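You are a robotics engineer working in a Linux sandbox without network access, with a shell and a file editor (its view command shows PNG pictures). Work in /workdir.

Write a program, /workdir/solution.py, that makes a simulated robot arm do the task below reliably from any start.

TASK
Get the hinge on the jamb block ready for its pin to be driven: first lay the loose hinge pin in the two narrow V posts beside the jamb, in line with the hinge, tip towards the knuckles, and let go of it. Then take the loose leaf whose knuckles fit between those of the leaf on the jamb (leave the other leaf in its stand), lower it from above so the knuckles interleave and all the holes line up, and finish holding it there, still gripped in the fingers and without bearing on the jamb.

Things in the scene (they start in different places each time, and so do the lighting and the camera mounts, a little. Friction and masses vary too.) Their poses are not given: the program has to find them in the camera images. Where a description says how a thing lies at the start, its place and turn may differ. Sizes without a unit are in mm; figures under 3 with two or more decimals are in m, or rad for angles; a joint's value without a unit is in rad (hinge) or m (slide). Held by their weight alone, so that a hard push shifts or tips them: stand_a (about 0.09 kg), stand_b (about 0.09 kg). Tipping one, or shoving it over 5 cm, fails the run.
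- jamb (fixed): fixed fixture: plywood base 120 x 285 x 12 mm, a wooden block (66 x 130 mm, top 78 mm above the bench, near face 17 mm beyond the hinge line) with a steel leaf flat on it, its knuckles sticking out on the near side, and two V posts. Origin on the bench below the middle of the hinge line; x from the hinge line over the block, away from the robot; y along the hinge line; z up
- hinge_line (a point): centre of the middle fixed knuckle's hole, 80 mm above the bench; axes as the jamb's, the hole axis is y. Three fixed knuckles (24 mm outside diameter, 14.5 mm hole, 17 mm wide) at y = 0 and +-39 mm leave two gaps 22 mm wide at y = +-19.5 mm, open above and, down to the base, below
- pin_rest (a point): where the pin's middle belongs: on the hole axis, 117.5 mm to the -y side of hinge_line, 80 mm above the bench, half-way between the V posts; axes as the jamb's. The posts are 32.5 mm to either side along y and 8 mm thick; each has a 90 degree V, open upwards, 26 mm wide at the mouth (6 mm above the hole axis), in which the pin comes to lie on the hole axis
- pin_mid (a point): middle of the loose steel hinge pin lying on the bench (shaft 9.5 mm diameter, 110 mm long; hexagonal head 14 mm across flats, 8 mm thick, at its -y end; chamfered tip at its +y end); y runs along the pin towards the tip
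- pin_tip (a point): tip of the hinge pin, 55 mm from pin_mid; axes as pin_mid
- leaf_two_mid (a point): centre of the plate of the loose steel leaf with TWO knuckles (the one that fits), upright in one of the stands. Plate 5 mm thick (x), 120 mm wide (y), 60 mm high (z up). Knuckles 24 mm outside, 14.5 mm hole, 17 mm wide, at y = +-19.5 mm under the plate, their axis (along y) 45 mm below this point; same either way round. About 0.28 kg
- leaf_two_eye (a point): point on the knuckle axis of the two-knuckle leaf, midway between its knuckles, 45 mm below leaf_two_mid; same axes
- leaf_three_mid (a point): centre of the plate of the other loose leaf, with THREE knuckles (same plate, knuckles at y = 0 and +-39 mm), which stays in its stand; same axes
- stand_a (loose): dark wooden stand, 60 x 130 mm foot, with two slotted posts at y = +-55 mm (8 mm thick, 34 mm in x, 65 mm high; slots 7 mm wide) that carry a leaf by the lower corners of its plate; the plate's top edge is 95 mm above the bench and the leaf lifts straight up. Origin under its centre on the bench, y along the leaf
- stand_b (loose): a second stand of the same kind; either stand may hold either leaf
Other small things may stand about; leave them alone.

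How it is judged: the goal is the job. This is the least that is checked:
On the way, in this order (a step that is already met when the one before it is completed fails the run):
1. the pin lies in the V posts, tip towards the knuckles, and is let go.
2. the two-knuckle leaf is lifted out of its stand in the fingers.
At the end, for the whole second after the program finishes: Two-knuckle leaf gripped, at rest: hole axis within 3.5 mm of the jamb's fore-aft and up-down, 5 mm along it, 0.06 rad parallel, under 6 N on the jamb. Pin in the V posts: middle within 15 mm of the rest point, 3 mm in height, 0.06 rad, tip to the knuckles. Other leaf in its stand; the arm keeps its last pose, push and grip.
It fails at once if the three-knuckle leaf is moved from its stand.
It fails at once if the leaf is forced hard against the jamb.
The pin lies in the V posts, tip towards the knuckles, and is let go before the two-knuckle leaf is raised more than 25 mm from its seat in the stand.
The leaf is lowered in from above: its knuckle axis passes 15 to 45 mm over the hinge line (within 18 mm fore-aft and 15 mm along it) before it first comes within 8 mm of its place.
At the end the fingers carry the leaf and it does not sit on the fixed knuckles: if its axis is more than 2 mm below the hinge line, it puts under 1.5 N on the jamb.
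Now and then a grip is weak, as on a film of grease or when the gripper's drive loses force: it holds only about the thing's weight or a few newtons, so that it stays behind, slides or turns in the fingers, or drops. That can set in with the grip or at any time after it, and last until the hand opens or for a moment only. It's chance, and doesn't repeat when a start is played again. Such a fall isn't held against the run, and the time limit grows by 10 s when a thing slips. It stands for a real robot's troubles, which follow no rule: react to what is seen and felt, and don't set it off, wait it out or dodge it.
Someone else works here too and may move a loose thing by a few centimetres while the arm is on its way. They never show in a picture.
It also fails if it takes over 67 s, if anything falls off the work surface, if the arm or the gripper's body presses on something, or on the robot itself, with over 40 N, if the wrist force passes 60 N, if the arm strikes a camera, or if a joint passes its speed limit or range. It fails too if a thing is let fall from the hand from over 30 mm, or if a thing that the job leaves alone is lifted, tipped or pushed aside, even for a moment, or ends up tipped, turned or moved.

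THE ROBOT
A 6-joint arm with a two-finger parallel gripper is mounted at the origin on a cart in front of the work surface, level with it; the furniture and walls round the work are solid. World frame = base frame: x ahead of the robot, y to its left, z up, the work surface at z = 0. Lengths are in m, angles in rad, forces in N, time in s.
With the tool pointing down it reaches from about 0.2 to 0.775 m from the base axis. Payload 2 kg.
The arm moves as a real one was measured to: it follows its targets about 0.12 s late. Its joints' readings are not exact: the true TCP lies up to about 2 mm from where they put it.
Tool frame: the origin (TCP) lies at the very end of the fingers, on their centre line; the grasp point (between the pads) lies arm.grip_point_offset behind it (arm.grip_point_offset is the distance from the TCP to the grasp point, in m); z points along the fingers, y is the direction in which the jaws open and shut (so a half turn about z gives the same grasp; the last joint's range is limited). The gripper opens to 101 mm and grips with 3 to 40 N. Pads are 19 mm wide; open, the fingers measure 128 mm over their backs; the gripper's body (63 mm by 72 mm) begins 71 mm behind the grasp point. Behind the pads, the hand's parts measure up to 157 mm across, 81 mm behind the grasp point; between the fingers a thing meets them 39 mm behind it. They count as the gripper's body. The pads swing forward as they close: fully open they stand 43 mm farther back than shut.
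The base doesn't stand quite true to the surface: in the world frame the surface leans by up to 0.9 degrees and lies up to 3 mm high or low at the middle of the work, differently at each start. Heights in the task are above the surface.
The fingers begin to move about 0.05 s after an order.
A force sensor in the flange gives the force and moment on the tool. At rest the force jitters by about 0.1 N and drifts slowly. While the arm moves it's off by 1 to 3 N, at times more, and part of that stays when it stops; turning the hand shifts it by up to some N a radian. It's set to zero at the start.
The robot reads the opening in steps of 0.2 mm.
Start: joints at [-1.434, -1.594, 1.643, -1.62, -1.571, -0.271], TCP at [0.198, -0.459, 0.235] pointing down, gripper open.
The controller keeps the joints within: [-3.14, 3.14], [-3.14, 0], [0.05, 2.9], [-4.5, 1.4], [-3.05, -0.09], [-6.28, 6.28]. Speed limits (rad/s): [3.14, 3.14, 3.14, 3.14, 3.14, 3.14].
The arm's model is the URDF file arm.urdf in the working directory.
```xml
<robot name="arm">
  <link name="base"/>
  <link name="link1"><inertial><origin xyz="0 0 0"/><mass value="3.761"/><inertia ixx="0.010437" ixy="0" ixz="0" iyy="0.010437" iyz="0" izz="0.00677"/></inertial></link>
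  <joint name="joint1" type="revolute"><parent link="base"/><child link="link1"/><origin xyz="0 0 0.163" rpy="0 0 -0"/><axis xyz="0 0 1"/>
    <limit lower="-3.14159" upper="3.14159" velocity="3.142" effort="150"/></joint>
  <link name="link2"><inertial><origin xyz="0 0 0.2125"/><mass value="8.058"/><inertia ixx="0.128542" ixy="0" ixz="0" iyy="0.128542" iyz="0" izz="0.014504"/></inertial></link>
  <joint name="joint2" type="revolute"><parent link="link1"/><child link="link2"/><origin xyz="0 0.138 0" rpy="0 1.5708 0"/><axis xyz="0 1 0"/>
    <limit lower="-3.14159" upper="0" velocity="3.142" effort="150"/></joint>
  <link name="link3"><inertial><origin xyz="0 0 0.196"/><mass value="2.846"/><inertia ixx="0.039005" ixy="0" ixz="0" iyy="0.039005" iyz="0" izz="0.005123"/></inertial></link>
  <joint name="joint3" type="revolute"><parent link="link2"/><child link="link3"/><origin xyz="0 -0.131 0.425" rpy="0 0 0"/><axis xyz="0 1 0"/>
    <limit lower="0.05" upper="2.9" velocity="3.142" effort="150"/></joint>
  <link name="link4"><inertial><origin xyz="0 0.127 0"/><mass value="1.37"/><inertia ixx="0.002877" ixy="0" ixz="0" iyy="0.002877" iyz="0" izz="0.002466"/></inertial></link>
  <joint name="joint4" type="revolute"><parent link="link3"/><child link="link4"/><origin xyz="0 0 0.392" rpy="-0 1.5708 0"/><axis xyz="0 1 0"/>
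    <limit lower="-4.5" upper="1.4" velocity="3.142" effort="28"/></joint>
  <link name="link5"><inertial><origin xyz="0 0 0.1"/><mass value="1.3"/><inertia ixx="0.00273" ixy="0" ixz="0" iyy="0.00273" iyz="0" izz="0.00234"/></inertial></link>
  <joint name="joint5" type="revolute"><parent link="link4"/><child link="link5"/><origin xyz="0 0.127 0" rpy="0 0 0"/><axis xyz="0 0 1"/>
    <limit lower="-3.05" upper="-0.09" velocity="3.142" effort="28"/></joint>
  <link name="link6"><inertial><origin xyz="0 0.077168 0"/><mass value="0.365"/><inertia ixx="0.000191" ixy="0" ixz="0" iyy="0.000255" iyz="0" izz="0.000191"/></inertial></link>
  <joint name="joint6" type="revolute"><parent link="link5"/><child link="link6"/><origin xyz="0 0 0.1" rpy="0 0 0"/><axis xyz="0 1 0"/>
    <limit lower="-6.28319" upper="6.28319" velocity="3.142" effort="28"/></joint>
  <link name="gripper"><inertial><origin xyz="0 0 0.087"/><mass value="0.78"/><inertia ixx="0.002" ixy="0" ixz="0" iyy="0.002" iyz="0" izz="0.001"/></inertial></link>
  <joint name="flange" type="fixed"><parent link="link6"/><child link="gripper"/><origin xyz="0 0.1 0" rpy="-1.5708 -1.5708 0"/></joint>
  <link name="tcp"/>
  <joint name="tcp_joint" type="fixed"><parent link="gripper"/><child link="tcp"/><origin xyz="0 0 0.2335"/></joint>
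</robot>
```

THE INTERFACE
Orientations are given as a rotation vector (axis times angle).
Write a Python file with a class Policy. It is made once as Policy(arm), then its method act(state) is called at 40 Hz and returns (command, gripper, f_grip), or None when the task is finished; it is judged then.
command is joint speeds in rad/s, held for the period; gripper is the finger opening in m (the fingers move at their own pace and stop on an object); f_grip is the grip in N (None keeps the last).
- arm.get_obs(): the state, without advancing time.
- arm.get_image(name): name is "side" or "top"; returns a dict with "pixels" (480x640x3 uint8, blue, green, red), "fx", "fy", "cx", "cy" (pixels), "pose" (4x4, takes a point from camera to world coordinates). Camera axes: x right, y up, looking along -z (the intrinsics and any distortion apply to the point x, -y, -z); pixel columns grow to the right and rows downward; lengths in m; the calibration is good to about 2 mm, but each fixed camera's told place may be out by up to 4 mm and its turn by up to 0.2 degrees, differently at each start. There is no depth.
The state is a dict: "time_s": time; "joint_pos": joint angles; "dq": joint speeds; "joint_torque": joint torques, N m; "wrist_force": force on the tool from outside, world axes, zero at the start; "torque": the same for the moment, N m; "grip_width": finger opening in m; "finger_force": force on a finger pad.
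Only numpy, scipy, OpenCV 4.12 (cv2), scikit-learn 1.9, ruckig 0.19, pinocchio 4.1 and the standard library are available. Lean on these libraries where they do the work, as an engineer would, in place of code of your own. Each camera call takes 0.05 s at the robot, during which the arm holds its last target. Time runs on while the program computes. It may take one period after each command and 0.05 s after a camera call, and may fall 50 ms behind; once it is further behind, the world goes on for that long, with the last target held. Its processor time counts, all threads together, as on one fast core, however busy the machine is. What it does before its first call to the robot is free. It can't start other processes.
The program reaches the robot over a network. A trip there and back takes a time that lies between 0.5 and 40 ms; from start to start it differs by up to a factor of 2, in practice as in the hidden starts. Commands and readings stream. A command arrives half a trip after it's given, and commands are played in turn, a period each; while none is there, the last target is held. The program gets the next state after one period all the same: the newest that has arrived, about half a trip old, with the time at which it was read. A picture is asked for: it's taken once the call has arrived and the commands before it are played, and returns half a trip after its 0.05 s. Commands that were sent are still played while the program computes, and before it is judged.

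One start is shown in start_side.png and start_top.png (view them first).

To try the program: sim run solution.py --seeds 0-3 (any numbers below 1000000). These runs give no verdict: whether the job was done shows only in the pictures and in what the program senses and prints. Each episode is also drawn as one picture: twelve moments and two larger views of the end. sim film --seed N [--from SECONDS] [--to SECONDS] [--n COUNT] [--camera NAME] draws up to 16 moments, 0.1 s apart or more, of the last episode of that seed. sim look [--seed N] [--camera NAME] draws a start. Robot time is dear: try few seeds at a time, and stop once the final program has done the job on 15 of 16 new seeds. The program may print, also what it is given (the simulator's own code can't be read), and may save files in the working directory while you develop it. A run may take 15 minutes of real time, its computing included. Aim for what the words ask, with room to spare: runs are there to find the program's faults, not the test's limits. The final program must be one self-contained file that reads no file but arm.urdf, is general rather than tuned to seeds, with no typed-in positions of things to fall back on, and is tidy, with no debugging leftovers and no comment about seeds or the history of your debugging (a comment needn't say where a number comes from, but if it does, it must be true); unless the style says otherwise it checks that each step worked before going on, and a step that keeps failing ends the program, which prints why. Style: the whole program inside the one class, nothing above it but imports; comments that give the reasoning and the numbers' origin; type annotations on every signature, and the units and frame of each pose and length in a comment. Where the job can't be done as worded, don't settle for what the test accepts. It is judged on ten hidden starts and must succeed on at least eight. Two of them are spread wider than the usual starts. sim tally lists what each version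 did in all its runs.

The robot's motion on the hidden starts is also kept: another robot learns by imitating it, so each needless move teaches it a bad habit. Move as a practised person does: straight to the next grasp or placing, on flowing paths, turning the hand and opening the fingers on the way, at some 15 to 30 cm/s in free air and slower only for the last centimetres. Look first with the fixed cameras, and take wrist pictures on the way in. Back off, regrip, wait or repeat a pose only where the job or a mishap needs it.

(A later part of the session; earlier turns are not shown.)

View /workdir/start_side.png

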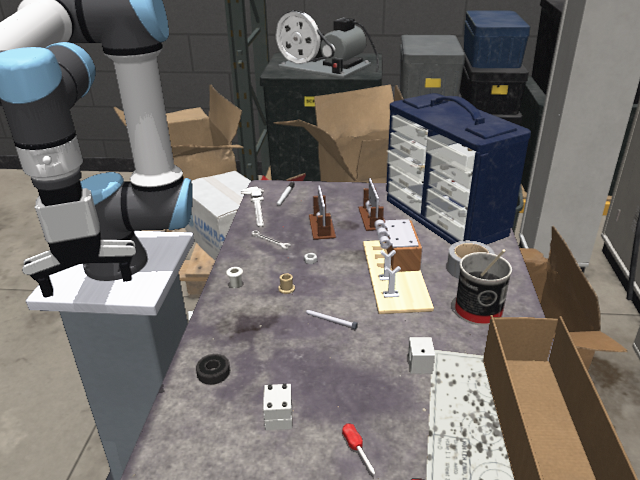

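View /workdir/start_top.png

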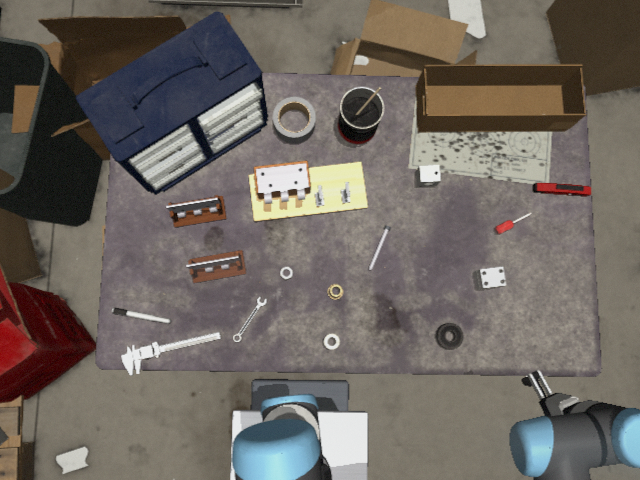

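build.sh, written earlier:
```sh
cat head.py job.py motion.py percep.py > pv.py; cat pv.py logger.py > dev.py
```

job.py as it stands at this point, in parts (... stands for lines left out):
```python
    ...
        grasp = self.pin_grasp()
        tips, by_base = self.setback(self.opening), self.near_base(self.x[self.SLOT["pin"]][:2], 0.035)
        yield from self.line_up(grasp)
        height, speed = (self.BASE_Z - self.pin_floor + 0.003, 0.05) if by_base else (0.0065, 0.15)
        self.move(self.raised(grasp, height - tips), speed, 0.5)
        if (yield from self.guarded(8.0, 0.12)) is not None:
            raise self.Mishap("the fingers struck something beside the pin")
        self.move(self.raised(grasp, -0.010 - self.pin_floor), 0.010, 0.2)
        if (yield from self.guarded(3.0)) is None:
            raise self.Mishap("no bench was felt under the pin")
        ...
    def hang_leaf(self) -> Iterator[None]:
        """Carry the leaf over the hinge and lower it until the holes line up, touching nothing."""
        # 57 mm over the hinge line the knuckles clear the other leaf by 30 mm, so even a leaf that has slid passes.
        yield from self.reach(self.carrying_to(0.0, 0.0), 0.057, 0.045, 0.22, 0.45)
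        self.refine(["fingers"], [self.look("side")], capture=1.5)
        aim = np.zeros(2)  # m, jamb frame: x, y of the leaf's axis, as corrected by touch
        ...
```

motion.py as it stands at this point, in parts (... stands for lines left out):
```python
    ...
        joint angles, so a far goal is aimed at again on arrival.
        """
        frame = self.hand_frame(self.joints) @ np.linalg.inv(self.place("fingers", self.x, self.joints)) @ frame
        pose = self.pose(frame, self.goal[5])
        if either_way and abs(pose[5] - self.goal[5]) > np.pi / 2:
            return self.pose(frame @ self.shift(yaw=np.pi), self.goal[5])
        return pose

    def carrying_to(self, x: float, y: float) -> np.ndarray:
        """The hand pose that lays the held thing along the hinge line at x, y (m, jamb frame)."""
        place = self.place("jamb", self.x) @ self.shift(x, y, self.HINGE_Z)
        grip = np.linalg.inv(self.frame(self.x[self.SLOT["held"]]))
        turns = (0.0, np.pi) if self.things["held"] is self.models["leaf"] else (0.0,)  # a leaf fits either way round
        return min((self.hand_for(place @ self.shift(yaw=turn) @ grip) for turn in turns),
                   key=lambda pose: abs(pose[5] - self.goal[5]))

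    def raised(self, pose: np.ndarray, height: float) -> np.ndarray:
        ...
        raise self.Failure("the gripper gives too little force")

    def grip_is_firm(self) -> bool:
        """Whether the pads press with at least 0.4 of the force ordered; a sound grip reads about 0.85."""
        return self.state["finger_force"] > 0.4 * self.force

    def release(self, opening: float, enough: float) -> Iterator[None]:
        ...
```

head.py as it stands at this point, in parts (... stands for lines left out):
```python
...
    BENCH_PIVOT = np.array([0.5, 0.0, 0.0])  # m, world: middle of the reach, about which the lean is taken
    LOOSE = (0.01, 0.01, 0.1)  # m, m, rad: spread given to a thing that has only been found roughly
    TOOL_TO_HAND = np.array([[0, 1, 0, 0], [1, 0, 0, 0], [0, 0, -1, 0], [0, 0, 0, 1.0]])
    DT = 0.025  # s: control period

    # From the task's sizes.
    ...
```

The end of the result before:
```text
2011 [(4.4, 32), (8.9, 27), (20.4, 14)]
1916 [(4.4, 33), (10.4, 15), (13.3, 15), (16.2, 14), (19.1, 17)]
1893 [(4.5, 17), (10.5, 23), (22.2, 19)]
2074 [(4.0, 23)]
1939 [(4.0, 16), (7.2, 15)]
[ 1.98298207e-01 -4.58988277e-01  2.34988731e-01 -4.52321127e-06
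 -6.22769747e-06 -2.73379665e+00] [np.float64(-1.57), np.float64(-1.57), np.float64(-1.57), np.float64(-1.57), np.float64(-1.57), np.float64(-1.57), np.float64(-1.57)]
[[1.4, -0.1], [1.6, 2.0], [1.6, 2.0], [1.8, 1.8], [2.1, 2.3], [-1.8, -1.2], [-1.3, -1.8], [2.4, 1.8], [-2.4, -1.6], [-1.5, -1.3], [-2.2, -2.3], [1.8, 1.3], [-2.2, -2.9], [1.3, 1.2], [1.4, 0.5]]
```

```bash
cd /workdir; python - <<'E'
s=open('job.py').read()
s=s.replace("-0.010 - self.pin_floor), 0.010, 0.2)","-0.010 - self.pin_floor), 0.007, 0.2)  # slowly, for the arm is stiff").replace("else (0.0065, 0.15)","else (0.006, 0.15)").replace("0.057, 0.045, 0.22, 0.45","0.057, 0.045, 0.25, 0.45")
open('job.py','w').write(s)
s=open('motion.py').read()
s=s.replace('''at least 0.4 of the force ordered; a sound grip reads about 0.85."""
        return self.state["finger_force"] > 0.4 * self.force''','''at least 0.6 of the force ordered; a sound grip reads about 0.85."""
        return self.state["finger_force"] > 0.6 * self.force''')
a=s.index("        pose = self.pose(frame, self.goal[5])\n        if either_way"); b=s.index("    def carrying_to")
s=s[:a]+'''        turns = (0.0, np.pi) if either_way else (0.0,)
        return self.least_turn([self.pose(frame @ self.shift(yaw=turn), self.goal[5]) for turn in turns])

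    def least_turn(self, poses: list[np.ndarray]) -> np.ndarray:
        """The hand pose that is the shortest turn away, going the long way round if the last joint needs it."""
        low, high = self.YAW_RANGE
        for pose in poses:
            if abs(pose[5] - self.goal[5]) > 0.3:  # a small correction of the aim never goes the long way
                pose[5] += 2 * np.pi * (int(pose[5] < low) - int(pose[5] > high))
        return min(poses, key=lambda pose: abs(pose[5] - self.goal[5]))

'''+s[b:]
s=s.replace('''        return min((self.hand_for(place @ self.shift(yaw=turn) @ grip) for turn in turns),
                   key=lambda pose: abs(pose[5] - self.goal[5]))''','''        return self.least_turn([self.hand_for(place @ self.shift(yaw=turn) @ grip) for turn in turns])''')
open('motion.py','w').write(s)
s=open('head.py').read()
s=s.replace("Iterable, ","").replace("    DT = 0.025","    # rad: joint 6 = joint 1 - yaw - pi/2, so with joint 1 within -1.5 to 0.8 these yaws keep it inside +-6.28.\n    YAW_RANGE = (-6.7, 2.9)\n    DT = 0.025")
open('head.py','w').write(s)
E
cat >> build.sh <<'E'
python - <<'P'
import re
s=open('pv.py').read()
s=re.sub(r'    def note\(self.*\n.*\n\n','',s)
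s=re.sub(r' *self\.note\(.*\n','',s)
open('solution.py','w').write(s.rstrip()+'\n')
P
E
sh build.sh; cat solution.py | sed -n '1,420p'; awk 'length>120{print FILENAME": "FNR": "length}' solution.py
```

```bash
cd /workdir; sed -n '421,$p' solution.py | head -c 29000
```

```text
from __future__ import annotations

from collections.abc import Callable, Generator, Iterator
from types import SimpleNamespace
from typing import Any

import cv2
import numpy as np
import pinocchio
import ruckig
from scipy.interpolate import CubicHermiteSpline
from scipy.optimize import approx_fprime


class Policy:
    """Lays the hinge pin in its V posts, then holds the two-knuckle leaf in the hinge.

    Units are m, rad, N and s, and the frame is the world (robot base) unless a comment says
    otherwise. A "pose" is (x, y, z, roll, pitch, yaw); a "frame" is a 4x4 matrix. The hand frame
    lies at the TCP with z up the fingers, x along the jaws' travel and y along the thing held,
    so a hand pointing down has roll = pitch = 0. A leaf's frame lies on its knuckle axis.

    The cameras may be several mm off, while the knuckles have 2.5 mm of play. So one Kalman
    state holds the errors of the cameras and the joints, the lean of the bench and the poses of
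    all things. It is updated by fitting edge models to the pictures, the fingers among them, and
    by touch. The wrist hides the work from the top camera, so close-up looks use the side one.
    The job is a generator that yields once per control period.
    """

    class Failure(Exception):
        """The job cannot go on; the message says why."""

    class Mishap(Exception):
        """A step went wrong but can be tried again."""

    # Parts of the state. Cameras: pose error in their own frame. Bench: height, roll, pitch.
    # Things on the bench: x, y, yaw in the bench frame; "stand" has the two-knuckle leaf.
    # Held thing: pose in the hand frame. Fingers: errors of the six joint readings.
    SLOT = {"top": slice(0, 6), "side": slice(6, 12), "bench": slice(12, 15), "jamb": slice(15, 18),
            "pin": slice(18, 21), "stand": slice(21, 24), "other": slice(24, 27), "held": slice(27, 33),
            "fingers": slice(33, 39)}
    BENCH_PIVOT = np.array([0.5, 0.0, 0.0])  # m, world: middle of the reach, about which the lean is taken
    LOOSE = (0.01, 0.01, 0.1)  # m, m, rad: spread given to a thing that has only been found roughly
    TOOL_TO_HAND = np.array([[0, 1, 0, 0], [1, 0, 0, 0], [0, 0, -1, 0], [0, 0, 0, 1.0]])
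    # rad: joint 6 = joint 1 - yaw - pi/2, so with joint 1 within -1.5 to 0.8 these yaws keep it inside +-6.28.
    YAW_RANGE = (-6.7, 2.9)
    DT = 0.025  # s: control period

    # From the task's sizes.
    HINGE_Z = 0.080  # m above the bench: hole axis of the jamb
    BASE_Z = 0.012  # m above the bench: top of the jamb's base
    PIN_REST_Y = -0.1175  # m, jamb frame: middle of the pin in the V posts
    PIN_Z = 0.0059  # m above the bench: middle of a pin that lies on its head (7 mm) and tip (4.75 mm)
    PIN_DIP = -0.02  # rad: roll of that pin, (7 - 4.75) mm over 110 mm
    PIN_BALANCE = -0.008  # m, pin frame: its centre of mass, where it has no urge to turn in the fingers
    SEAT_Z = 0.020  # m above the bench: knuckle axis of a leaf in its stand
    CLASH_Z = 0.024  # m above the hinge line: leaf's axis when knuckle stands on knuckle
    SEATED_Z = -0.003  # m above the hinge line: leaf's axis when its plate sits on the fixed knuckles

    LEAF_GRIP_Z = 0.039  # m, leaf frame: the TCP, 36 mm below the top edge so the whole pad is on the plate
    OPEN = 0.030  # m: opening on the way in; 10 mm spare each side, yet narrow enough to miss neighbours
    PIN_SEEN = 0.7  # least shaft score of a pin; at the start it scored 0.9 or more, and other tools up to 0.65
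    TRIES = 5  # of any step, before giving up

    def __init__(self, arm: Any) -> None:
        cv2.setNumThreads(1)
        self.arm = arm
        self.robot = pinocchio.buildModelFromUrdf("arm.urdf")
        self.data = self.robot.createData()
        self.tcp = self.robot.getFrameId("tcp")
        self.build_models()

        # Spreads are about half the task's bounds; 1 mrad at each joint is about 1 mm at the TCP.
        self.x, self.cov = np.zeros(39), np.eye(39)
        for name in ("top", "side"):
            self.reset(name, 0.0, 3 * [0.002] + 3 * [0.0015])
        self.reset("bench", 0.0, (0.002, 0.007, 0.007))
        self.reset("fingers", 0.0, 6 * [0.001])
        self.things: dict[str, SimpleNamespace] = {}  # edge models of what is in the scene
        self.first: dict[str, SimpleNamespace] = {}  # the first picture of each camera
        self.pin_start: np.ndarray | None = None  # m, bench frame: x, y of the pin in those
        self.pin_floor = 0.0  # m above the bench: what the loose pin lies on
        self.pin_laid = False

        self.state: dict = {}
        self.forces: list[np.ndarray] = []  # N, world: every wrist reading so far
        self.joints: np.ndarray | None = None  # rad: the controller's target
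        self.goal = np.zeros(6)  # hand pose, as the joints read, at which all legs will have ended
        self.legs: list[SimpleNamespace] = []
        self.opening, self.force = self.OPEN, 25.0  # m, N: the gripper's order
        self.least_width = -1.0  # m: the opening below which a held thing has gone
        self.script = self.job()

    def act(self, state: dict) -> tuple[np.ndarray, float, float] | None:
        """Run the job for one period and turn the legs under way into joint speeds (rad/s)."""
        self.state = state
        self.forces.append(np.array(state["wrist_force"]))
        if self.joints is None:
            self.joints = np.array(state["joint_pos"], float)
            self.goal = self.pose(self.hand_frame(self.joints))
        try:
            next(self.script)
        except StopIteration:
            return None
        except self.Failure as failure:
            print(f"Stopped: {failure}.")
            return None
        for leg in self.legs:
            leg.time += self.DT
        self.legs = [leg for leg in self.legs if leg.time < leg.profile.duration]
        speeds = (self.joints_for(self.setpoint()) - self.joints) / self.DT
        speeds /= max(1.0, np.abs(speeds).max() / 2.6)  # rad/s, safely under the limit of 3.14
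        self.joints += speeds * self.DT
        return speeds, self.opening, self.force

    # ------------------------------------------------------------------ the job

    def job(self) -> Iterator[None]:
        """The whole job; after a mishap it goes on from whichever thing is not yet in place."""
        self.survey(self.look("top"), self.look("side"))
        for _ in range(self.TRIES):
            try:
                if not self.pin_laid:
                    yield from self.pick_pin()
                    yield from self.lay_pin()
                yield from self.pick_leaf()
                yield from self.hang_leaf()
                self.report("the pin lies in the posts and the leaf is held in the hinge")
                return
            except self.Mishap as mishap:
                self.report(str(mishap))
                yield from self.recover()
        raise self.Failure(f"the job went wrong {self.TRIES} times")

    def report(self, text: str) -> None:
        """Tell the operator what has happened."""
        print(f"At {self.state['time_s']:.1f} s {text}.")

    def pin_grasp(self) -> np.ndarray:
        """Set the opening, and return the hand pose with the TCP on the surface under the pin's centre of mass.

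        If the pin has fallen beside the jamb's base, the opening narrows and the grasp moves along the pin
        to keep the fingers off the plywood, but only by the 16 mm that still let them pass between the posts.
        """
        x, y, yaw = self.x[self.SLOT["pin"]]
        lying = self.shift(x, y, self.pin_floor, yaw)

        def on_base(choice: tuple[float, float]) -> int:
            corners = np.array([(side * (choice[0] / 2 + 0.013), choice[1] + end, 0.0)
                                for side in (-1, 1) for end in (-0.0095, 0.0095)])
            return sum(self.near_base(self.apply(lying, corners)[:, :2], margin).sum() for margin in (0.0, 0.002))

        choices = [(opening, along) for opening in (self.OPEN, 0.020, 0.015)
                   for along in (self.PIN_BALANCE, 0.0, -0.016, 0.008, 0.016)]
        self.opening, along = choices[0] if self.pin_floor == self.BASE_Z else min(choices, key=on_base)
        return self.hand_for(self.place("bench", self.x) @ lying @ self.shift(y=along), either_way=True)

    def pick_pin(self) -> Iterator[None]:
        """Grip the pin, after a look on the way down in case it has been moved."""
        # From 75 mm up the fingers do not hide the pin's far end from the side camera.
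        yield from self.reach(self.pin_grasp(), 0.115, 0.075)
        side = self.look("side")
        self.refine(["fingers"], [side], capture=3.0)
        if not self.pin_unmoved(side):
            self.report("the pin was not where it had been")
            if not self.find_pin([side], self.goal[:2], 0.07, (self.pin_floor,)):
                yield from self.find_pin_again(self.goal[:2])
                yield from self.reach(self.pin_grasp(), 0.115, 0.075)

        # The pads have only 4 mm of height in which to catch the shaft, so the bench is felt for.
        grasp = self.pin_grasp()
        tips, by_base = self.setback(self.opening), self.near_base(self.x[self.SLOT["pin"]][:2], 0.035)
        yield from self.line_up(grasp)
        height, speed = (self.BASE_Z - self.pin_floor + 0.003, 0.05) if by_base else (0.006, 0.15)
        self.move(self.raised(grasp, height - tips), speed, 0.5)
        if (yield from self.guarded(8.0, 0.12)) is not None:
            raise self.Mishap("the fingers struck something beside the pin")
        self.move(self.raised(grasp, -0.010 - self.pin_floor), 0.007, 0.2)  # slowly, for the arm is stiff
        if (yield from self.guarded(3.0)) is None:
            raise self.Mishap("no bench was felt under the pin")
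        joints = self.state["joint_pos"]
        if not by_base:
            self.observe(lambda x: self.relative("fingers", "bench", x, joints)[2] + tips, 0.0005)
        self.move(self.raised(self.goal, tips + 0.0005), 0.05)  # the pads swing down as they close
        yield from self.wait(0.1)
        yield from self.grip("pin", 25.0, 0.0095)
        self.take_hold("pin", self.models["pin"], 0.0)
        del self.things["pin"]

    def lay_pin(self) -> Iterator[None]:
        """Carry the pin to the V posts, tip towards the knuckles, and let go once it touches them."""
        yield from self.reach(self.carrying_to(0.0, self.PIN_REST_Y), 0.045, 0.025, 0.25)
        side = self.look("side")
        self.refine(["fingers"], [side], capture=1.5)
        # A weak grip may have let the pin swing. The posts level a small swing; the wrist undoes a large one.
        swings, scores = self.scan("held", [side], {3: self.grid(0.6, 0.04)})
        if scores.max() > scores[np.abs(swings[:, 3]) < 0.15].max() + 0.1:
            self.report("the pin had swung in the fingers")
            self.x[self.SLOT["held"]] += swings[scores.argmax()]
        rest = self.carrying_to(0.0, self.PIN_REST_Y)
        yield from self.line_up(rest)
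        self.move(self.raised(rest, 0.004), 0.06, 0.4)
        if (yield from self.guarded(4.0, 0.12)) is None:
            self.move(self.raised(rest, -0.005), 0.012, 0.2)
            yield from self.guarded(2.5)
        del self.things["held"]
        self.pin_laid = True  # confirmed in the next picture, before the leaf is touched
        yield from self.release(self.OPEN, 0.014)

    def leaf_grasp(self) -> np.ndarray:
        """The hand pose over the middle of the leaf, which then hangs straight under the pads."""
        middle = self.place("stand", self.x) @ self.shift(z=self.SEAT_Z + self.LEAF_GRIP_Z)
        return self.hand_for(middle, either_way=True)

    def pick_leaf(self) -> Iterator[None]:
        """Grip the two-knuckle leaf, once a look shows that it is still there and that the pin lies in place."""
        yield from self.reach(self.leaf_grasp(), 0.085, 0.058)
        side = self.look("side")
        self.refine(["fingers"], [side], capture=1.5)
        if not self.pin_in_posts(side):
            self.pin_laid = False
            raise self.Mishap("the pin was not seen in the posts")
        if not self.leaf_in_stand([side]):
            self.report("the stand was not where it had been")
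            if not self.follow_stand(side):
                yield from self.find_stand_again()
                yield from self.reach(self.leaf_grasp(), 0.085, 0.058)
        grasp = self.leaf_grasp()
        yield from self.line_up(grasp)
        self.move(grasp, 0.08, 0.3)
        if (yield from self.guarded(6.0, lag=0.0)) is not None:
            raise self.Mishap("the fingers struck the leaf")
        yield from self.grip("leaf", 40.0, 0.005)
        self.take_hold("stand", self.models["leaf"], self.SEAT_Z)
        self.things["stand"] = self.models["empty"]

    def hang_leaf(self) -> Iterator[None]:
        """Carry the leaf over the hinge and lower it until the holes line up, touching nothing."""
        # 57 mm over the hinge line the knuckles clear the other leaf by 30 mm, so even a leaf that has slid passes.
        yield from self.reach(self.carrying_to(0.0, 0.0), 0.057, 0.045, 0.25, 0.45)
        self.refine(["fingers"], [self.look("side")], capture=1.5)
        aim = np.zeros(2)  # m, jamb frame: x, y of the leaf's axis, as corrected by touch
        gaps, between = None, False
        for _ in range(2 * self.TRIES):
            push = yield from self.lower_leaf(aim)
            joints = self.state["joint_pos"]
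            at = self.relative("held", "jamb", self.x, joints)[:3] - (0, 0, self.HINGE_Z)
            if push is None:
                if self.grip_is_firm():
                    return
                continue
            push = push @ self.place("jamb", self.x)[:3, :3]
            if np.linalg.norm(push[:2]) > abs(push[2]):
                # Only a leaf that is between the knuckles can be pushed sideways; give way by most of the play.
                self.report("the leaf rubbed on the jamb")
                aim, between = at[:2] + 0.002 * push[:2] / np.linalg.norm(push[:2]), True
                yield from self.line_up(self.carrying_to(*aim))
            elif between or at[2] < self.CLASH_Z - 0.005:
                yield from self.lift_off_seat(at[2] - self.SEATED_Z)
            else:
                self.report("knuckle met knuckle")
                gaps = self.likely_gaps(joints) if gaps is None else gaps
                if not gaps:
                    raise self.Failure("the knuckles will not go between the fixed ones")
                aim[1] = gaps.pop(0)
                self.move(self.raised(self.goal, 0.005), 0.04)
            yield from self.until()
            yield from self.wait(0.3)  # the push must die away before the next one can be felt
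        raise self.Failure("the leaf keeps bearing on the jamb")

    def lower_leaf(self, aim: np.ndarray) -> Generator[None, None, np.ndarray | None]:
        """Lower the leaf's axis to the hinge line at aim (x, y in m, jamb frame); returns any push met (N, world)."""
        home = self.carrying_to(*aim)
        over = self.goal[2] - home[2]
        self.move(self.raised(home, min(over, self.CLASH_Z + 0.006)), 0.045 if over > 0.035 else 0.015, 0.3)
        push = yield from self.guarded(3.5, 0.15)
        if push is None:
            # In a weak grip the leaf goes on down to the fixed knuckles, where it can be gripped afresh.
            self.move(self.raised(home, 0.0 if self.grip_is_firm() else 2 * self.SEATED_Z), 0.02, 0.2)
            push = yield from self.guarded(2.0, lag=0.4)  # setting it down takes its 2.7 N off the sensor
        return push

    def likely_gaps(self, joints: np.ndarray) -> list[float]:
        """With knuckle standing on knuckle at joints (rad): which y (m, jamb frame) to try, likeliest first.

        The side picture mixes height and y; now that the height is known, it hints at which way y is off.
        The gap leaves a window of 5 mm, so steps of 4 mm cannot miss it.
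        """
        before = self.relative("held", "jamb", self.x, joints)[1]
        self.observe(lambda x: self.relative("held", "jamb", x, joints)[2] - self.HINGE_Z - self.CLASH_Z, 0.0005)
        now = self.relative("held", "jamb", self.x, joints)[1]
        return [now - np.copysign(1, now - before) * step for step in (0.004, -0.004, 0.008, -0.008, 0.0)]

    def lift_off_seat(self, early: float) -> Iterator[None]:
        """Raise a leaf whose plate has met the fixed knuckles early (m) by the 3 mm that line up the holes.

        A leaf that has slid or is weakly held is first gripped afresh while the knuckles carry and level it.
        """
        self.report(f"the leaf sat on the knuckles {1000 * early:.0f} mm early")
        held = self.x[self.SLOT["held"]]
        held[2] -= early
        slid = -self.LEAF_GRIP_Z - held[2]
        if early > 0.0025 or not self.grip_is_firm():
            yield from self.release(0.011, 0.009)  # open so little that the fingers keep the leaf upright
            self.move(self.raised(self.goal, -slid), 0.06, 0.3)
            yield from self.until()
            yield from self.grip("leaf", 40.0, 0.005)
            held[2] += slid
        self.move(self.raised(self.goal, -self.SEATED_Z), 0.02, 0.2)

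    # ------------------------------------------------------------------ after a mishap

    def recover(self) -> Iterator[None]:
        """Stop, open the hand and find again the thing that is wanted next."""
        self.things.pop("held", None)
        self.brake()
        yield from self.release(self.OPEN, 0.0)
        yield from self.until()
        lost_at = self.goal[:2].copy()
        if self.pin_laid:
            self.things["stand"] = self.models["stand"]
            if np.linalg.norm(lost_at - self.x[self.SLOT["stand"]][:2]) > 0.03:
                yield from self.find_stand_again()
            return  # still over the stand, where picking begins with a look
        if self.pin_near(lost_at, 0.02) and self.goal[2] < 0.06:
            return  # the pin has stayed behind; picking begins with a look
        yield from self.rise_to(0.125)
        yield from self.wait(0.2)  # the pin may still be bouncing
        side = self.look("side")
        self.pin_laid = self.pin_in_posts(side)
        if not self.pin_laid and not self.find_pin([side], lost_at, 0.1):
            yield from self.find_pin_again(lost_at)

    def pin_near(self, xy: np.ndarray, reach: float) -> bool:
        """Whether the pin was last seen lying within reach (m) of x, y (m, bench frame)."""
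        return np.linalg.norm(xy - self.x[self.SLOT["pin"]][:2]) < reach

    def step_aside(self, xy: np.ndarray) -> Generator[None, None, list]:
        """Take both pictures with x, y (m, world) in view.

        The hand goes to the right of the top camera's line of sight, as the forearm trails on that side,
        and above the side camera's.
        """
        yield from self.rise_to(0.135, 0.3)
        self.move(np.r_[min(xy[0], 0.55), 0.6 * xy[1] - 0.2, 0.24, self.goal[3:]], 0.28)
        yield from self.until()
        return [self.look("top"), self.look("side")]

    def find_pin_again(self, near: np.ndarray) -> Iterator[None]:
        """Find a pin that has got away near x, y (m, world): on the bench, on the jamb's base or across its edge."""
        views = yield from self.step_aside(near)
        floors = (0.0, self.BASE_Z / 2, self.BASE_Z)
        if not (self.find_pin(views, floors=floors) or self.find_pin(views[:1], floors=floors)):
            raise self.Failure("the pin is nowhere to be seen")

    def find_stand_again(self) -> Iterator[None]:
        """Find the two-knuckle leaf in its stand afresh with both cameras."""
        views = yield from self.step_aside(self.x[self.SLOT["stand"]][:2])
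        self.find_stands(views[0])
        self.refine(["stand", "other"], views, capture=1.5)
        if self.two_knuckles("stand", views[0]) < 0.4 or not self.leaf_in_stand(views):
            raise self.Failure("the two-knuckle leaf is out of its stand, where its faces cannot be gripped")

    # ------------------------------------------------------------------ checks in the side picture

    def pin_unmoved(self, side: SimpleNamespace) -> bool:
        """Whether the picture shows the pin within 4 mm of where it was, about as well as anywhere near."""
        slides = self.pin_slides()
        scores = self.shaft_score(side, self.x[self.SLOT["pin"]] + slides)
        here = scores[np.abs(slides).max(1) < 0.004].max()
        return here > max(0.5, scores.max() - 0.1)

    def pin_in_posts(self, side: SimpleNamespace) -> bool:
        """Whether the pin's outline shows within 14 mm of its place in the posts.

        The posts have edges of their own there, so the first picture is the yardstick: with
        the pin in place the share of edges that show was at least 0.2 higher.
        """
        self.things["laid"] = self.models["pin"]
        points, normals = self.edges(side, "laid", self.x)
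        del self.things["laid"]
        slid = points + self.grid(0.014, 0.002)[:, None, None] * (0.0, 1.0, 0.0)
        pixels = self.pixels(side, self.apply(self.in_camera(side, "laid", self.x), slid))
        if len(points) < 20:
            return False
        now, empty = (self.support(view, pixels, normals).mean(1).max() for view in (side, self.first["side"]))
        return now > max(empty + 0.1, 0.55)

    def leaf_in_stand(self, views: list) -> bool:
        """Whether the stand with its leaf fits the pictures best where it is thought to be (0.6 to 0.85 if so)."""
        changes, scores = self.scan("stand", views, {0: self.grid(0.048, 0.003), 1: self.grid(0.048, 0.004)})
        here = scores[np.abs(changes).max(1) < 0.001][0]
        return here > max(0.5, scores.max() - 0.03)

    def follow_stand(self, side: SimpleNamespace) -> bool:
        """Find a stand that has been moved a few cm; returns whether it fits the picture well there."""
        x, cov = self.x.copy(), self.cov.copy()
        self.reset("stand", x[self.SLOT["stand"]], self.LOOSE)
        self.search("stand", side, (0.048, 0.048, 0.3), (0.003, 0.006, 0.075))
        self.search("stand", side, (0.003, 0.008, 0.06), (0.001, 0.002, 0.02))
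        found = self.refine(["stand"], [side])["stand"]
        apart = np.linalg.norm((self.x[self.SLOT["stand"]] - self.x[self.SLOT["other"]])[:2])
        if found > 0.7 and apart > 0.05:
            return True
        self.x, self.cov = x, cov
        return False

    # ------------------------------------------------------------------ moving

    def hand_frame(self, joints: np.ndarray) -> np.ndarray:
        """The hand frame in the world for joint angles (rad)."""
        pinocchio.framesForwardKinematics(self.robot, self.data, np.asarray(joints, float))
        return self.data.oMf[self.tcp].homogeneous @ self.TOOL_TO_HAND

    def joints_for(self, pose: np.ndarray) -> np.ndarray:
        """Joint angles (rad) for a hand pose close to the last one, by Newton steps."""
        joints, wanted = self.joints.copy(), self.frame(pose)
        for _ in range(3):
            now = self.hand_frame(joints)
            error = np.r_[wanted[:3, 3] - now[:3, 3], pinocchio.log3(wanted[:3, :3] @ now[:3, :3].T)]
solution.py: 483: 124
solution.py: 538: 125
solution.py: 759: 122
solution.py: 1011: 124
```

```text
            jacobian = pinocchio.computeFrameJacobian(self.robot, self.data, joints, self.tcp,
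                                                      pinocchio.LOCAL_WORLD_ALIGNED)
            joints += np.linalg.solve(jacobian.T @ jacobian + 1e-5 * np.eye(6), jacobian.T @ error)
        return joints

    @staticmethod
    def setback(width: float) -> float:
        """How far (m) the fingertips stand behind the TCP at an opening (m).

        The pads swing on an arc; a 55 mm link starting at 0.058 rad gives the task's 43 mm at 101 mm.
        """
        return 0.055 * (np.cos(0.058) - np.sqrt(1 - (np.sin(0.058) + width / 0.11) ** 2))

    def hand_for(self, frame: np.ndarray, either_way: bool = False) -> np.ndarray:
        """The hand pose, as the joints will read, that puts the true hand at a world frame by the shortest turn.

        With either_way a half turn counts as the same. The joints' errors are taken at the present
        joint angles, so a far goal is aimed at again on arrival.
        """
        frame = self.hand_frame(self.joints) @ np.linalg.inv(self.place("fingers", self.x, self.joints)) @ frame
        turns = (0.0, np.pi) if either_way else (0.0,)
        return self.least_turn([self.pose(frame @ self.shift(yaw=turn), self.goal[5]) for turn in turns])

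    def least_turn(self, poses: list[np.ndarray]) -> np.ndarray:
        """The hand pose that is the shortest turn away, going the long way round if the last joint needs it."""
        low, high = self.YAW_RANGE
        for pose in poses:
            if abs(pose[5] - self.goal[5]) > 0.3:  # a small correction of the aim never goes the long way
                pose[5] += 2 * np.pi * (int(pose[5] < low) - int(pose[5] > high))
        return min(poses, key=lambda pose: abs(pose[5] - self.goal[5]))

    def carrying_to(self, x: float, y: float) -> np.ndarray:
        """The hand pose that lays the held thing along the hinge line at x, y (m, jamb frame)."""
        place = self.place("jamb", self.x) @ self.shift(x, y, self.HINGE_Z)
        grip = np.linalg.inv(self.frame(self.x[self.SLOT["held"]]))
        turns = (0.0, np.pi) if self.things["held"] is self.models["leaf"] else (0.0,)  # a leaf fits either way round
        return self.least_turn([self.hand_for(place @ self.shift(yaw=turn) @ grip) for turn in turns])

    def raised(self, pose: np.ndarray, height: float) -> np.ndarray:
        """A pose moved up by height (m), square to the bench."""
        return pose + np.r_[height * self.place("bench", self.x)[:3, 2], 0, 0, 0]

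    def move(self, goal: np.ndarray, speed: float, accel: float = 0.7) -> None:
        """Add a straight leg from the present goal to a new hand pose, at speed (m/s) and accel (m/s^2).

        Legs add up, so one begun before the last has ended rounds the corner between them.
        """
        change = goal - self.goal
        length, turn = np.linalg.norm(change[:3]) + 1e-6, np.linalg.norm(change[3:]) + 1e-6
        request, profile = ruckig.InputParameter(1), ruckig.Trajectory(1)
        request.current_position, request.target_position = [0.0], [1.0]
        request.max_velocity = [min(speed / length, 1.8 / turn, 1e2)]  # turning at up to 1.8 rad/s
        request.max_acceleration = [min(accel / length, 4.0 / turn, 1e3)]
        request.max_jerk = [8 * request.max_acceleration[0]]
        ruckig.Ruckig(1).calculate(request, profile)
        self.legs.append(SimpleNamespace(change=change, request=request, profile=profile, time=0.0, end=1.0))
        self.goal = goal.copy()

    def brake(self) -> None:
        """Bring all legs smoothly to rest."""
        for leg in self.legs:
            request = leg.request
            request.current_position, request.current_velocity, request.current_acceleration = leg.profile.at_time(leg.time)
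            request.control_interface = ruckig.ControlInterface.Velocity
            ruckig.Ruckig(1).calculate(request, leg.profile)
            end = leg.profile.at_time(leg.profile.duration)[0][0]
            self.goal += leg.change * (end - leg.end)
            leg.time, leg.end = 0.0, end

    def setpoint(self) -> np.ndarray:
        """The hand pose that the legs have reached."""
        return self.goal - sum(leg.change * (leg.end - leg.profile.at_time(leg.time)[0][0]) for leg in self.legs)

    def time_left(self) -> float:
        """Seconds until all legs have ended."""
        return max((leg.profile.duration - leg.time for leg in self.legs), default=0.0)

    def tick(self) -> Iterator[None]:
        """Let one period pass, minding that a held thing is still between the fingers."""
        yield
        if self.state["grip_width"] < self.least_width:
            raise self.Mishap(f"the {'leaf' if self.pin_laid else 'pin'} slipped out of the fingers")

    def wait(self, seconds: float) -> Iterator[None]:
        """Let so many seconds pass."""
        for _ in range(round(seconds / self.DT)):
            yield from self.tick()

    def until(self, left: float = 0.0) -> Iterator[None]:
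        """Go on until the legs have only so many seconds left."""
        while self.time_left() > left:
            yield from self.tick()

    def guarded(self, limit: float, left: float = 0.0, lag: float = 0.2) -> Generator[None, None, np.ndarray | None]:
        """Like until, but if the force jumps by limit (N), stop there and return the jump (N, world).

        A move that is followed to its end is watched for lag (s) more, since the arm runs late. The
        sensor's error wanders as the arm moves, so the force is compared with that of 0.2 to 0.5 s ago.
        Its jitter reaches 1.5 N, so a jump within that of the limit must last three readings.
        """
        while self.time_left() > left or (left == 0 and lag > 0):
            lag -= 0.0 if self.legs else self.DT
            yield from self.tick()
            pushes = np.array(self.forces[-3:]) - np.median(self.forces[-20:-8], axis=0)
            push = pushes[-1]
            if np.linalg.norm(pushes.mean(0)) > limit or np.linalg.norm(push) > limit + 1.5:
                self.goal, self.legs = self.pose(self.hand_frame(self.state["joint_pos"]), self.goal[5]), []
                return push
        return None

    def rise_to(self, z: float, left: float = 0.0) -> Iterator[None]:
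        """Raise the TCP to z (m, world) if it is lower."""
        if self.goal[2] < z:
            self.move(self.raised(self.goal, z - self.goal[2]), 0.25)
        yield from self.until(left)

    def line_up(self, pose: np.ndarray) -> Iterator[None]:
        """Move level to straight over a hand pose; the last 0.3 s, which is all of a small correction, joins the descent."""
        self.move(self.raised(pose, self.goal[2] - pose[2]), 0.15)
        yield from self.until(0.3)

    def reach(self, pose: np.ndarray, cross: float, hover: float, speed: float = 0.28,
              accel: float = 0.7) -> Iterator[None]:
        """Arch over to hover (m) above a hand pose, crossing at least cross (m) above it, at speed (m/s).

        Each leg begins 0.5 s before the last one ends, so the path has no corners.
        """
        over = self.raised(pose, cross)
        if np.linalg.norm(pose[:2] - self.goal[:2]) > 0.04:
            climb = max(over[2], 0.12) - self.goal[2]  # 0.12 m is well over the knuckles and the leaves
            if climb > 0:
                self.move(self.raised(self.goal, climb), speed, accel)
                yield from self.until(0.5)
            self.move(over, speed, accel)
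            yield from self.until(0.5)
        self.move(self.raised(pose, hover), 0.15, accel / 1.5)
        yield from self.until(0.05)

    def grip(self, what: str, force: float, thickness: float) -> Iterator[None]:
        """Close with force (N) on a thing of some thickness (m), and again if the grip is felt to be weak."""
        for _ in range(self.TRIES):
            self.opening, self.force = 0.0, force
            widths = []
            while len(widths) < 8 or widths[-4] - widths[-1] > 0.0003:
                yield
                widths.append(self.state["grip_width"])
            if not 0.4 * thickness < widths[-1] < thickness + 0.002:  # the soft pads read 1 to 2 mm less
                raise self.Mishap(f"the fingers closed to {1000 * widths[-1]:.1f} mm, which is not the {what}")
            if self.grip_is_firm():
                self.least_width = 0.4 * thickness
                return
            self.report(f"the grip on the {what} was weak")
            yield from self.release(thickness + 0.008, thickness + 0.006)
        raise self.Failure("the gripper gives too little force")

    def grip_is_firm(self) -> bool:
        """Whether the pads press with at least 0.6 of the force ordered; a sound grip reads about 0.85."""
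        return self.state["finger_force"] > 0.6 * self.force

    def release(self, opening: float, enough: float) -> Iterator[None]:
        """Open the fingers to opening (m), and go on as soon as they have passed enough (m)."""
        self.least_width, self.opening = -1.0, opening
        for _ in range(round(1.0 / self.DT)):
            if self.state["grip_width"] >= enough - 0.0005:
                return
            yield
        raise self.Failure("the fingers will not open")

    def look(self, name: str) -> SimpleNamespace:
        """Take a picture. It is 0.05 s older than the reading that follows it, so the joints are interpolated."""
        before = self.arm.get_obs()
        shot = self.arm.get_image(name)
        after = self.arm.get_obs()
        path = CubicHermiteSpline(*([state[key] for state in (before, after)] for key in ("time_s", "joint_pos", "dq")))
        return self.make_view(name, shot, path(max(before["time_s"], after["time_s"] - 0.05)), after["grip_width"])

    # ------------------------------------------------------------------ geometry

    @staticmethod
    def frame(pose: Any) -> np.ndarray:
        """The frame of a pose (m, rad)."""
        out = np.eye(4)
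        out[:3, :3] = pinocchio.rpy.rpyToMatrix(np.array(pose[3:], float))
        out[:3, 3] = pose[:3]
        return out

    @staticmethod
    def pose(frame: np.ndarray, yaw_near: float = 0.0) -> np.ndarray:
        """The pose (m, rad) of a frame, its yaw within half a turn of yaw_near."""
        out = np.r_[frame[:3, 3], pinocchio.rpy.matrixToRpy(frame[:3, :3].copy())]
        out[5] += 2 * np.pi * np.round((yaw_near - out[5]) / (2 * np.pi))
        return out

    @classmethod
    def shift(cls, x: float = 0.0, y: float = 0.0, z: float = 0.0, yaw: float = 0.0) -> np.ndarray:
        """A frame moved by x, y, z (m) and turned by yaw (rad)."""
        return cls.frame((x, y, z, 0.0, 0.0, yaw))

    @staticmethod
    def apply(frame: np.ndarray, points: np.ndarray) -> np.ndarray:
        """Points (m) given in a frame, in that frame's parent."""
        return points @ frame[:3, :3].T + frame[:3, 3]

    # ------------------------------------------------------------------ edge models

    @staticmethod
    def box(x0: float, x1: float, y0: float, y1: float, z0: float, z1: float) -> tuple:
        """A box (limits in mm) as a prism along y: (anticlockwise outline in x-z, y0, y1)."""
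        return np.array([(x0, z0), (x1, z0), (x1, z1), (x0, z1)], float), y0, y1

    @staticmethod
    def rod(z: float, radius: float, y0: float, y1: float, sides: int = 12) -> tuple:
        """A rod along y at height z (all in mm) as a prism."""
        angle = 2 * np.pi * np.arange(sides) / sides
        return np.c_[radius * np.cos(angle), z + radius * np.sin(angle)], y0, y1

    @staticmethod
    def model(prisms: list[tuple]) -> SimpleNamespace:
        """Points every 4 mm on the prisms' edges, and their bounding planes (m, the model's frame).

        Each point has its edge's direction, the normals of the two faces that meet there and
        whether they form a sharp crease; a rod's facets show an edge only in silhouette.
        """
        rows, planes = [], []
        along = np.array([0.0, 1.0, 0.0])
        for outline, y0, y1 in prisms:
            corners = np.insert(outline, 1, 0.0, axis=1)
            sides = np.roll(corners, -1, axis=0) - corners
            normals = np.cross(along, sides) / np.linalg.norm(sides, axis=1)[:, None]
            faces = np.r_[np.c_[normals, (normals * corners).sum(1) / 1000],
                          [[0, -1, 0, -y0 / 1000], [0, 1, 0, y1 / 1000]]]
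            planes.append(faces)
            for i, (corner, side, normal) in enumerate(zip(corners, sides, normals)):
                for start, span, other, sharp in (
                        (corner + y0 * along, (y1 - y0) * along, normals[i - 1], len(outline) == 4),
                        (corner + y0 * along, side, -along, True), (corner + y1 * along, side, along, True)):
                    length = np.linalg.norm(span)
                    count = max(1, round(length / 4))
                    rows += [np.r_[(start + span * (k + 0.5) / count) / 1000, span / length, normal, other, sharp]
                             for k in range(count)]
        table = np.array(rows)
        return SimpleNamespace(points=table[:, :3], tangents=table[:, 3:6], sharp=table[:, 12] > 0,
                               usable=np.ones(len(table), bool),
                               normals=table[:, 6:12].reshape(-1, 2, 3), planes=np.vstack(planes),
                               starts=np.cumsum([0] + [len(p) for p in planes[:-1]]))

    def build_models(self) -> None:
        """Models in mm, each in its thing's frame, from the task's sizes.

        Measured in the pictures: where the base and the fixed plate lie in the jamb frame, the
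        V posts' stems, the thickness of a stand's foot, the arm's rough outline, and the 0.5 to
        1 mm by which bevels draw in the wooden parts' edges.
        """
        box, rod = self.box, self.rod
        jamb = [box(-34.5, 84, -201.8, 81.8, 0, 11.7), box(17.3, 82.2, -64.7, 64.7, 12, 78),
                box(15, 75, -60, 60, 77.5, 82.5)]
        jamb += [rod(80, 12, y - 8.5, y + 8.5) for y in (-39, 0, 39)]
        jamb += [box(-7, 7, y - 4, y + 4, 15, 70) for y in (-85, -150)]
        stand = [box(-30, 30, -65, 65, 0, 6)]
        stand += [box(x, x + 13.5, y - 4, y + 4, 6, 65) for x in (-17, 3.5) for y in (-55, 55)]

        def leaf(z: float, knuckles: tuple) -> list[tuple]:
            return [box(-2.5, 2.5, -60, 60, z + 15, z + 75)] + [rod(z, 12, y - 8.5, y + 8.5) for y in knuckles]

        self.models = {
            "jamb": self.model(jamb),
            "pin": self.model([rod(0, 4.75, -55, 54), rod(0, 8, -63, -55, 6)]),
            "leaf": self.model(leaf(0, (-19.5, 19.5))),
            "unknown": self.model(stand + leaf(20, ())),
            "stand": self.model(stand + leaf(20, (-19.5, 19.5))),
            "other": self.model(stand + leaf(20, (-39, 0, 39))),
            "empty": self.model(stand),
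            "hand": self.model([box(-40, 40, -38, 38, 125, 330), box(-40, 40, -20, 20, 88, 125)])}
        # A faint edge beside a strong one would be matched to it, so these are not looked for:
        # the lower edges of the base and the fixed plate, and brown-on-brown creases in a stand.
        height = self.models["jamb"].points[:, 2]
        self.models["jamb"].usable &= (height > 0.001) & ~np.isclose(height, 0.0775)
        for name in ("unknown", "stand", "other", "empty"):
            self.models[name].sharp &= np.abs(self.models[name].points[:, 0]) < 0.003
        # What each link hides, in the frame of its joint.
        self.links = {2: self.model([box(-62, 62, -70, 70, -62, 490)]),
                      3: self.model([box(-48, 48, -62, 55, -60, 440)]),
                      4: self.model([box(-44, 44, 50, 180, -62, 55)]),
                      5: self.model([box(-44, 44, -62, 55, 50, 145)])}

    def finger_model(self, width: float) -> SimpleNamespace:
        """The fingers at an opening (m), in the hand frame; sizes (mm) as measured in the side pictures."""
        gap, tip = 500 * width, 1000 * self.setback(width)
        model = self.model([self.box(x, x + 13, -9.5, 9.5, tip, tip + 36) for x in (gap, -gap - 13)]
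                           + [self.box(x, x + 21, -10, 10, tip + 36, 88) for x in (gap + 4, -gap - 25)])
        model.sharp[:] = False  # they are black all over, so only their outline shows
        model.usable &= model.points[:, 2] < (tip + 26) / 1000  # the links above only hide things
        return model

    # ------------------------------------------------------------------ the scene as estimated

    def reset(self, name: str, value: Any, spread: Any) -> None:
        """Start one part of the state afresh, with the given standard deviations (m, rad)."""
        slot = self.SLOT[name]
        self.x[slot] = value
        self.cov[slot, :] = self.cov[:, slot] = 0.0
        self.cov[slot, slot] = np.diag(np.square(spread))

    def place(self, name: str, x: np.ndarray, joints: np.ndarray | None = None) -> np.ndarray:
        """A thing's frame in the world, for state x; the fingers and the held thing need joint readings (rad)."""
        if name == "laid":  # the pin where it belongs
            return self.place("jamb", x) @ self.shift(y=self.PIN_REST_Y, z=self.HINGE_Z)
        value = x[self.SLOT[name]]
        if name == "bench":
            return self.frame((*self.BENCH_PIVOT[:2], *value, 0.0)) @ self.shift(*-self.BENCH_PIVOT)
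        if name == "fingers":
            return self.hand_frame(joints + value)
        if name == "held":
            return self.place("fingers", x, joints) @ self.frame(value)
        z, roll = (self.pin_floor + self.PIN_Z, self.PIN_DIP) if name == "pin" else (0.0, 0.0)
        return self.place("bench", x) @ self.frame((value[0], value[1], z, roll, 0.0, value[2]))

    def relative(self, name: str, to: str, x: np.ndarray, joints: np.ndarray) -> np.ndarray:
        """The pose of one thing in another's frame, for state x and joint readings (rad)."""
        return self.pose(np.linalg.inv(self.place(to, x, joints)) @ self.place(name, x, joints))

    def observe(self, miss: Callable[[np.ndarray], float], spread: float) -> None:
        """Kalman update from a touch, at which miss(state) (m) is zero; a touch 4 sigma off was something else."""
        slope = approx_fprime(self.x, miss, 1e-6)
        variance = slope @ self.cov @ slope + spread ** 2
        if miss(self.x) ** 2 < 16 * variance:
            gain = self.cov @ slope / variance
            self.x -= gain * miss(self.x)
            self.cov -= np.outer(gain, gain) * variance

    def take_hold(self, name: str, model: SimpleNamespace, height: float) -> None:
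        """Make the model that lies height (m) above a thing's origin the held thing, keeping its errors' correlations.

        The jaws centre it in x and square it to the pads; its y, z and roll stay as they were.
        """
        joints, held = self.state["joint_pos"], self.SLOT["held"]

        def in_hand(x: np.ndarray) -> np.ndarray:
            pose = self.pose(np.linalg.inv(self.place("fingers", x, joints)) @ self.place(name, x) @ self.shift(z=height))
            return np.array([0.0, pose[1], pose[2], pose[3], 0.0, np.pi * (abs(pose[5]) > np.pi / 2)])

        step = np.eye(len(self.x))
        step[held] = approx_fprime(self.x, in_hand, 1e-6)
        self.x[held] = in_hand(self.x)
        self.cov = step @ self.cov @ step.T
        self.cov[held, held] += np.diag(np.square([0.0002, 0.0004, 0.0003, 0.003, 0.003, 0.003]))
        self.things["held"] = model

    def camera(self, view: SimpleNamespace, x: np.ndarray) -> np.ndarray:
        """A camera's corrected frame in the world, for state x."""
        return view.told @ self.frame(x[self.SLOT[view.name]])

    def in_camera(self, view: SimpleNamespace, name: str, x: np.ndarray) -> np.ndarray:
        """A thing's frame in a camera's frame, for state x."""
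        return np.linalg.inv(self.camera(view, x)) @ self.place(name, x, view.joints)

    @staticmethod
    def pixels(view: SimpleNamespace, points: np.ndarray) -> np.ndarray:
        """Column and row of points (m, camera frame)."""
        return view.centre + view.focal * points[..., :2] / points[..., 2:]

    @staticmethod
    def sample(image: np.ndarray, pixels: np.ndarray) -> np.ndarray:
        """An image's values at a two-dimensional array of (column, row)."""
        return cv2.remap(image, pixels.astype(np.float32), None, cv2.INTER_LINEAR, borderMode=cv2.BORDER_REPLICATE)

    def make_view(self, name: str, shot: dict, joints: np.ndarray, width: float) -> SimpleNamespace:
        """A picture with its calibration and the arm's solids (model, world frame) at joints (rad) and opening (m)."""
        hand = self.hand_frame(joints)
        solids = [(link, self.data.oMi[joint].homogeneous) for joint, link in self.links.items()]
        solids.append((self.models["hand"], hand))
        self.things["fingers"] = self.finger_model(width)
        image = shot["pixels"].astype(np.float32)
        return SimpleNamespace(name=name, raw=shot["pixels"], image=image,
                               log_grey=np.log(image[..., 0] + 10),
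                               told=shot["pose"], centre=np.array([shot["cx"], shot["cy"]]),
                               focal=np.array([-shot["fx"], shot["fy"]]), joints=joints, solids=solids)

    def hidden(self, points: np.ndarray, eye: np.ndarray, solids: list[tuple]) -> np.ndarray:
        """Which points (m, world) have one of the solids between them and the eye."""
        out = np.zeros(len(points), bool)
        for model, frame in solids:
            back = np.linalg.inv(frame)
            normals, offsets = model.planes[:, :3], model.planes[:, 3]
            # Solids are shrunk by 0.3 mm so that they do not hide their own edges.
            near = self.apply(back, points) @ normals.T - offsets + 0.0003
            far = self.apply(back, eye) @ normals.T - offsets
            cross = near / (near - far + 1e-12)
            enter = np.maximum.reduceat(np.where(far < near, cross, 0.0), model.starts, axis=1)
            leave = np.minimum.reduceat(np.where(far < near, 1.0, cross), model.starts, axis=1)
            out |= (np.maximum(enter, 0.0) < leave).any(1)
        return out

    def surroundings(self, view: SimpleNamespace, name: str) -> list[tuple]:
        """The solids (model, world frame) that may hide the named thing."""
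        return view.solids + [(model, self.place(other, self.x, view.joints))
                              for other, model in self.things.items() if other != name]

    def edges(self, view: SimpleNamespace, name: str, x: np.ndarray) -> tuple:
        """A thing's visible edge points (m, own frame), and the unit normals of those edges in the picture."""
        model, frame = self.things[name], self.place(name, x, view.joints)
        eye = self.camera(view, x)[:3, 3]
        rays = self.apply(np.linalg.inv(frame), eye) - model.points
        facing = np.einsum("nij,nj->ni", model.normals, rays) > 0
        index = np.flatnonzero(model.usable & ((facing[:, 0] != facing[:, 1]) | (facing[:, 0] & model.sharp)))
        solids = [(model, frame)] + self.surroundings(view, name)
        index = index[~self.hidden(self.apply(frame, model.points[index]), eye, solids)]
        points, seen = model.points[index], self.in_camera(view, name, x)
        step = (self.pixels(view, self.apply(seen, points + 0.001 * model.tangents[index]))
                - self.pixels(view, self.apply(seen, points)))
        return points, step[:, ::-1] * (1, -1) / np.linalg.norm(step, axis=1)[:, None]

    # ------------------------------------------------------------------ fitting

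    def contrast(self, view: SimpleNamespace, pixels: np.ndarray, normals: np.ndarray) -> np.ndarray:
        """Colour step (grey levels) over 1.4 px across an edge at each pixel."""
        step = self.sample(view.image, pixels + 0.7 * normals) - self.sample(view.image, pixels - 0.7 * normals)
        return np.sqrt(np.einsum("...i,...i", step, step) / 3)

    def support(self, view: SimpleNamespace, pixels: np.ndarray, normals: np.ndarray) -> np.ndarray:
        """How well (0 to 1) an edge shows at each pixel; the cap lets many faint edges outvote a few strong ones."""
        return np.minimum(self.contrast(view, pixels, normals) / 35, 1.0)

    def scan(self, name: str, views: list, grids: dict[int, np.ndarray]) -> tuple[np.ndarray, np.ndarray]:
        """A grid of changes (index in a thing's state: m or rad), and the share of its edges that show for each."""
        slot = self.SLOT[name]
        changes = np.zeros((np.prod([len(g) for g in grids.values()]), slot.stop - slot.start))
        changes[:, list(grids)] = np.stack(np.meshgrid(*grids.values()), -1).reshape(-1, len(grids))
        shifts = 3 if name == "held" else 2
        turns, which = np.unique(changes[:, shifts:], axis=0, return_inverse=True)
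        score, count = np.zeros(len(changes)), np.zeros(len(changes))
        for k, turn in enumerate(turns):
            x = self.x.copy()
            x[slot][shifts:] += turn
            rows = np.flatnonzero(which == k)
            for view in views:
                points, normals = self.edges(view, name, x)
                if len(points) == 0:
                    continue
                thin = slice(None, None, 1 + len(points) // 120)
                pixels, slopes = self.linearise(view, name, points[thin], x, range(slot.start, slot.start + shifts))
                moved = pixels + np.tensordot(changes[rows, :shifts], slopes, 1)
                score[rows] += self.support(view, moved, normals[thin]).sum(1)
                count[rows] += len(pixels)
        return changes, score / np.maximum(count, 20)

    def search(self, name: str, view: SimpleNamespace, reach: tuple, step: tuple) -> None:
        """Move a thing on the bench to its best fit within reach in x, y, yaw (m, m, rad)."""
        changes, scores = self.scan(name, [view], dict(enumerate(map(self.grid, reach, step))))
        self.x[self.SLOT[name]] += changes[scores.argmax()]

    def linearise(self, view: SimpleNamespace, name: str, points: np.ndarray, x: np.ndarray, indices: Any) -> tuple:
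        """Pixels of a thing's points (m, own frame), and their slopes by the given state entries."""
        pixels = self.pixels(view, self.apply(self.in_camera(view, name, x), points))
        nudged = [self.pixels(view, self.apply(self.in_camera(view, name, x + step), points))
                  for step in 1e-5 * np.eye(len(x))[list(indices)]]
        return pixels, (np.array(nudged) - pixels) / 1e-5

    def refine(self, names: list[str], views: list, capture: float = 0.0) -> dict[str, float]:
        """Iterated Kalman update from the things' edges; returns the share of each one's edges found.

        With capture (px) each outline is first slid that far over each picture to its best
        match, because until the cameras' errors are known the two pictures disagree.
        """
        tracks = []
        for name in names:
            for view in views:
                points, normals = self.edges(view, name, self.x)
                if len(points) < 8:
                    continue
                parts = [view.name, name] + {"fingers": [], "held": ["fingers"]}.get(name, ["bench"])
                indices = np.r_[tuple(self.SLOT[part] for part in parts)]
                pixels, slopes = self.linearise(view, name, points, self.x, indices)
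                jacobian = np.zeros((len(points), len(self.x)))
                jacobian[:, indices] = (slopes * normals).sum(-1).T
                span = np.arange(-capture, capture + 0.1, 0.75)
                slides = np.stack(np.meshgrid(span, span), -1).reshape(-1, 1, 2)
                best = np.minimum(self.contrast(view, pixels + slides, normals), 50).sum(1).argmax()
                tracks.append((name, view, pixels, normals, jacobian, normals @ slides[best, 0]))

        prior, change, found = np.linalg.inv(self.cov), None, {}
        information = prior
        across = np.linspace(-1.5, 1.5, 13)  # px
        for _ in range(5):
            information, pull, found = prior.copy(), np.zeros(len(self.x)), {name: [] for name in names}
            for name, view, pixels, normals, jacobian, slide in tracks:
                expected = slide if change is None else jacobian @ change
                profile = self.contrast(view, pixels + (expected + across[:, None])[..., None] * normals, normals)
                # Take the peak of contrast nearest to where the edge is expected, refined by a parabola.
                left, mid, right = profile[:-2], profile[1:-1], profile[2:]
                peaks = np.where((mid >= left) & (mid > right), mid * np.exp(-across[1:-1, None] ** 2), 0.0)
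                at = peaks.argmax(0), np.arange(len(pixels))
                bend = np.minimum(left[at] - 2 * mid[at] + right[at], -1e-3)
                miss = across[1:-1][at[0]] + 0.125 * np.clip((left[at] - right[at]) / bend, -1, 1)
```

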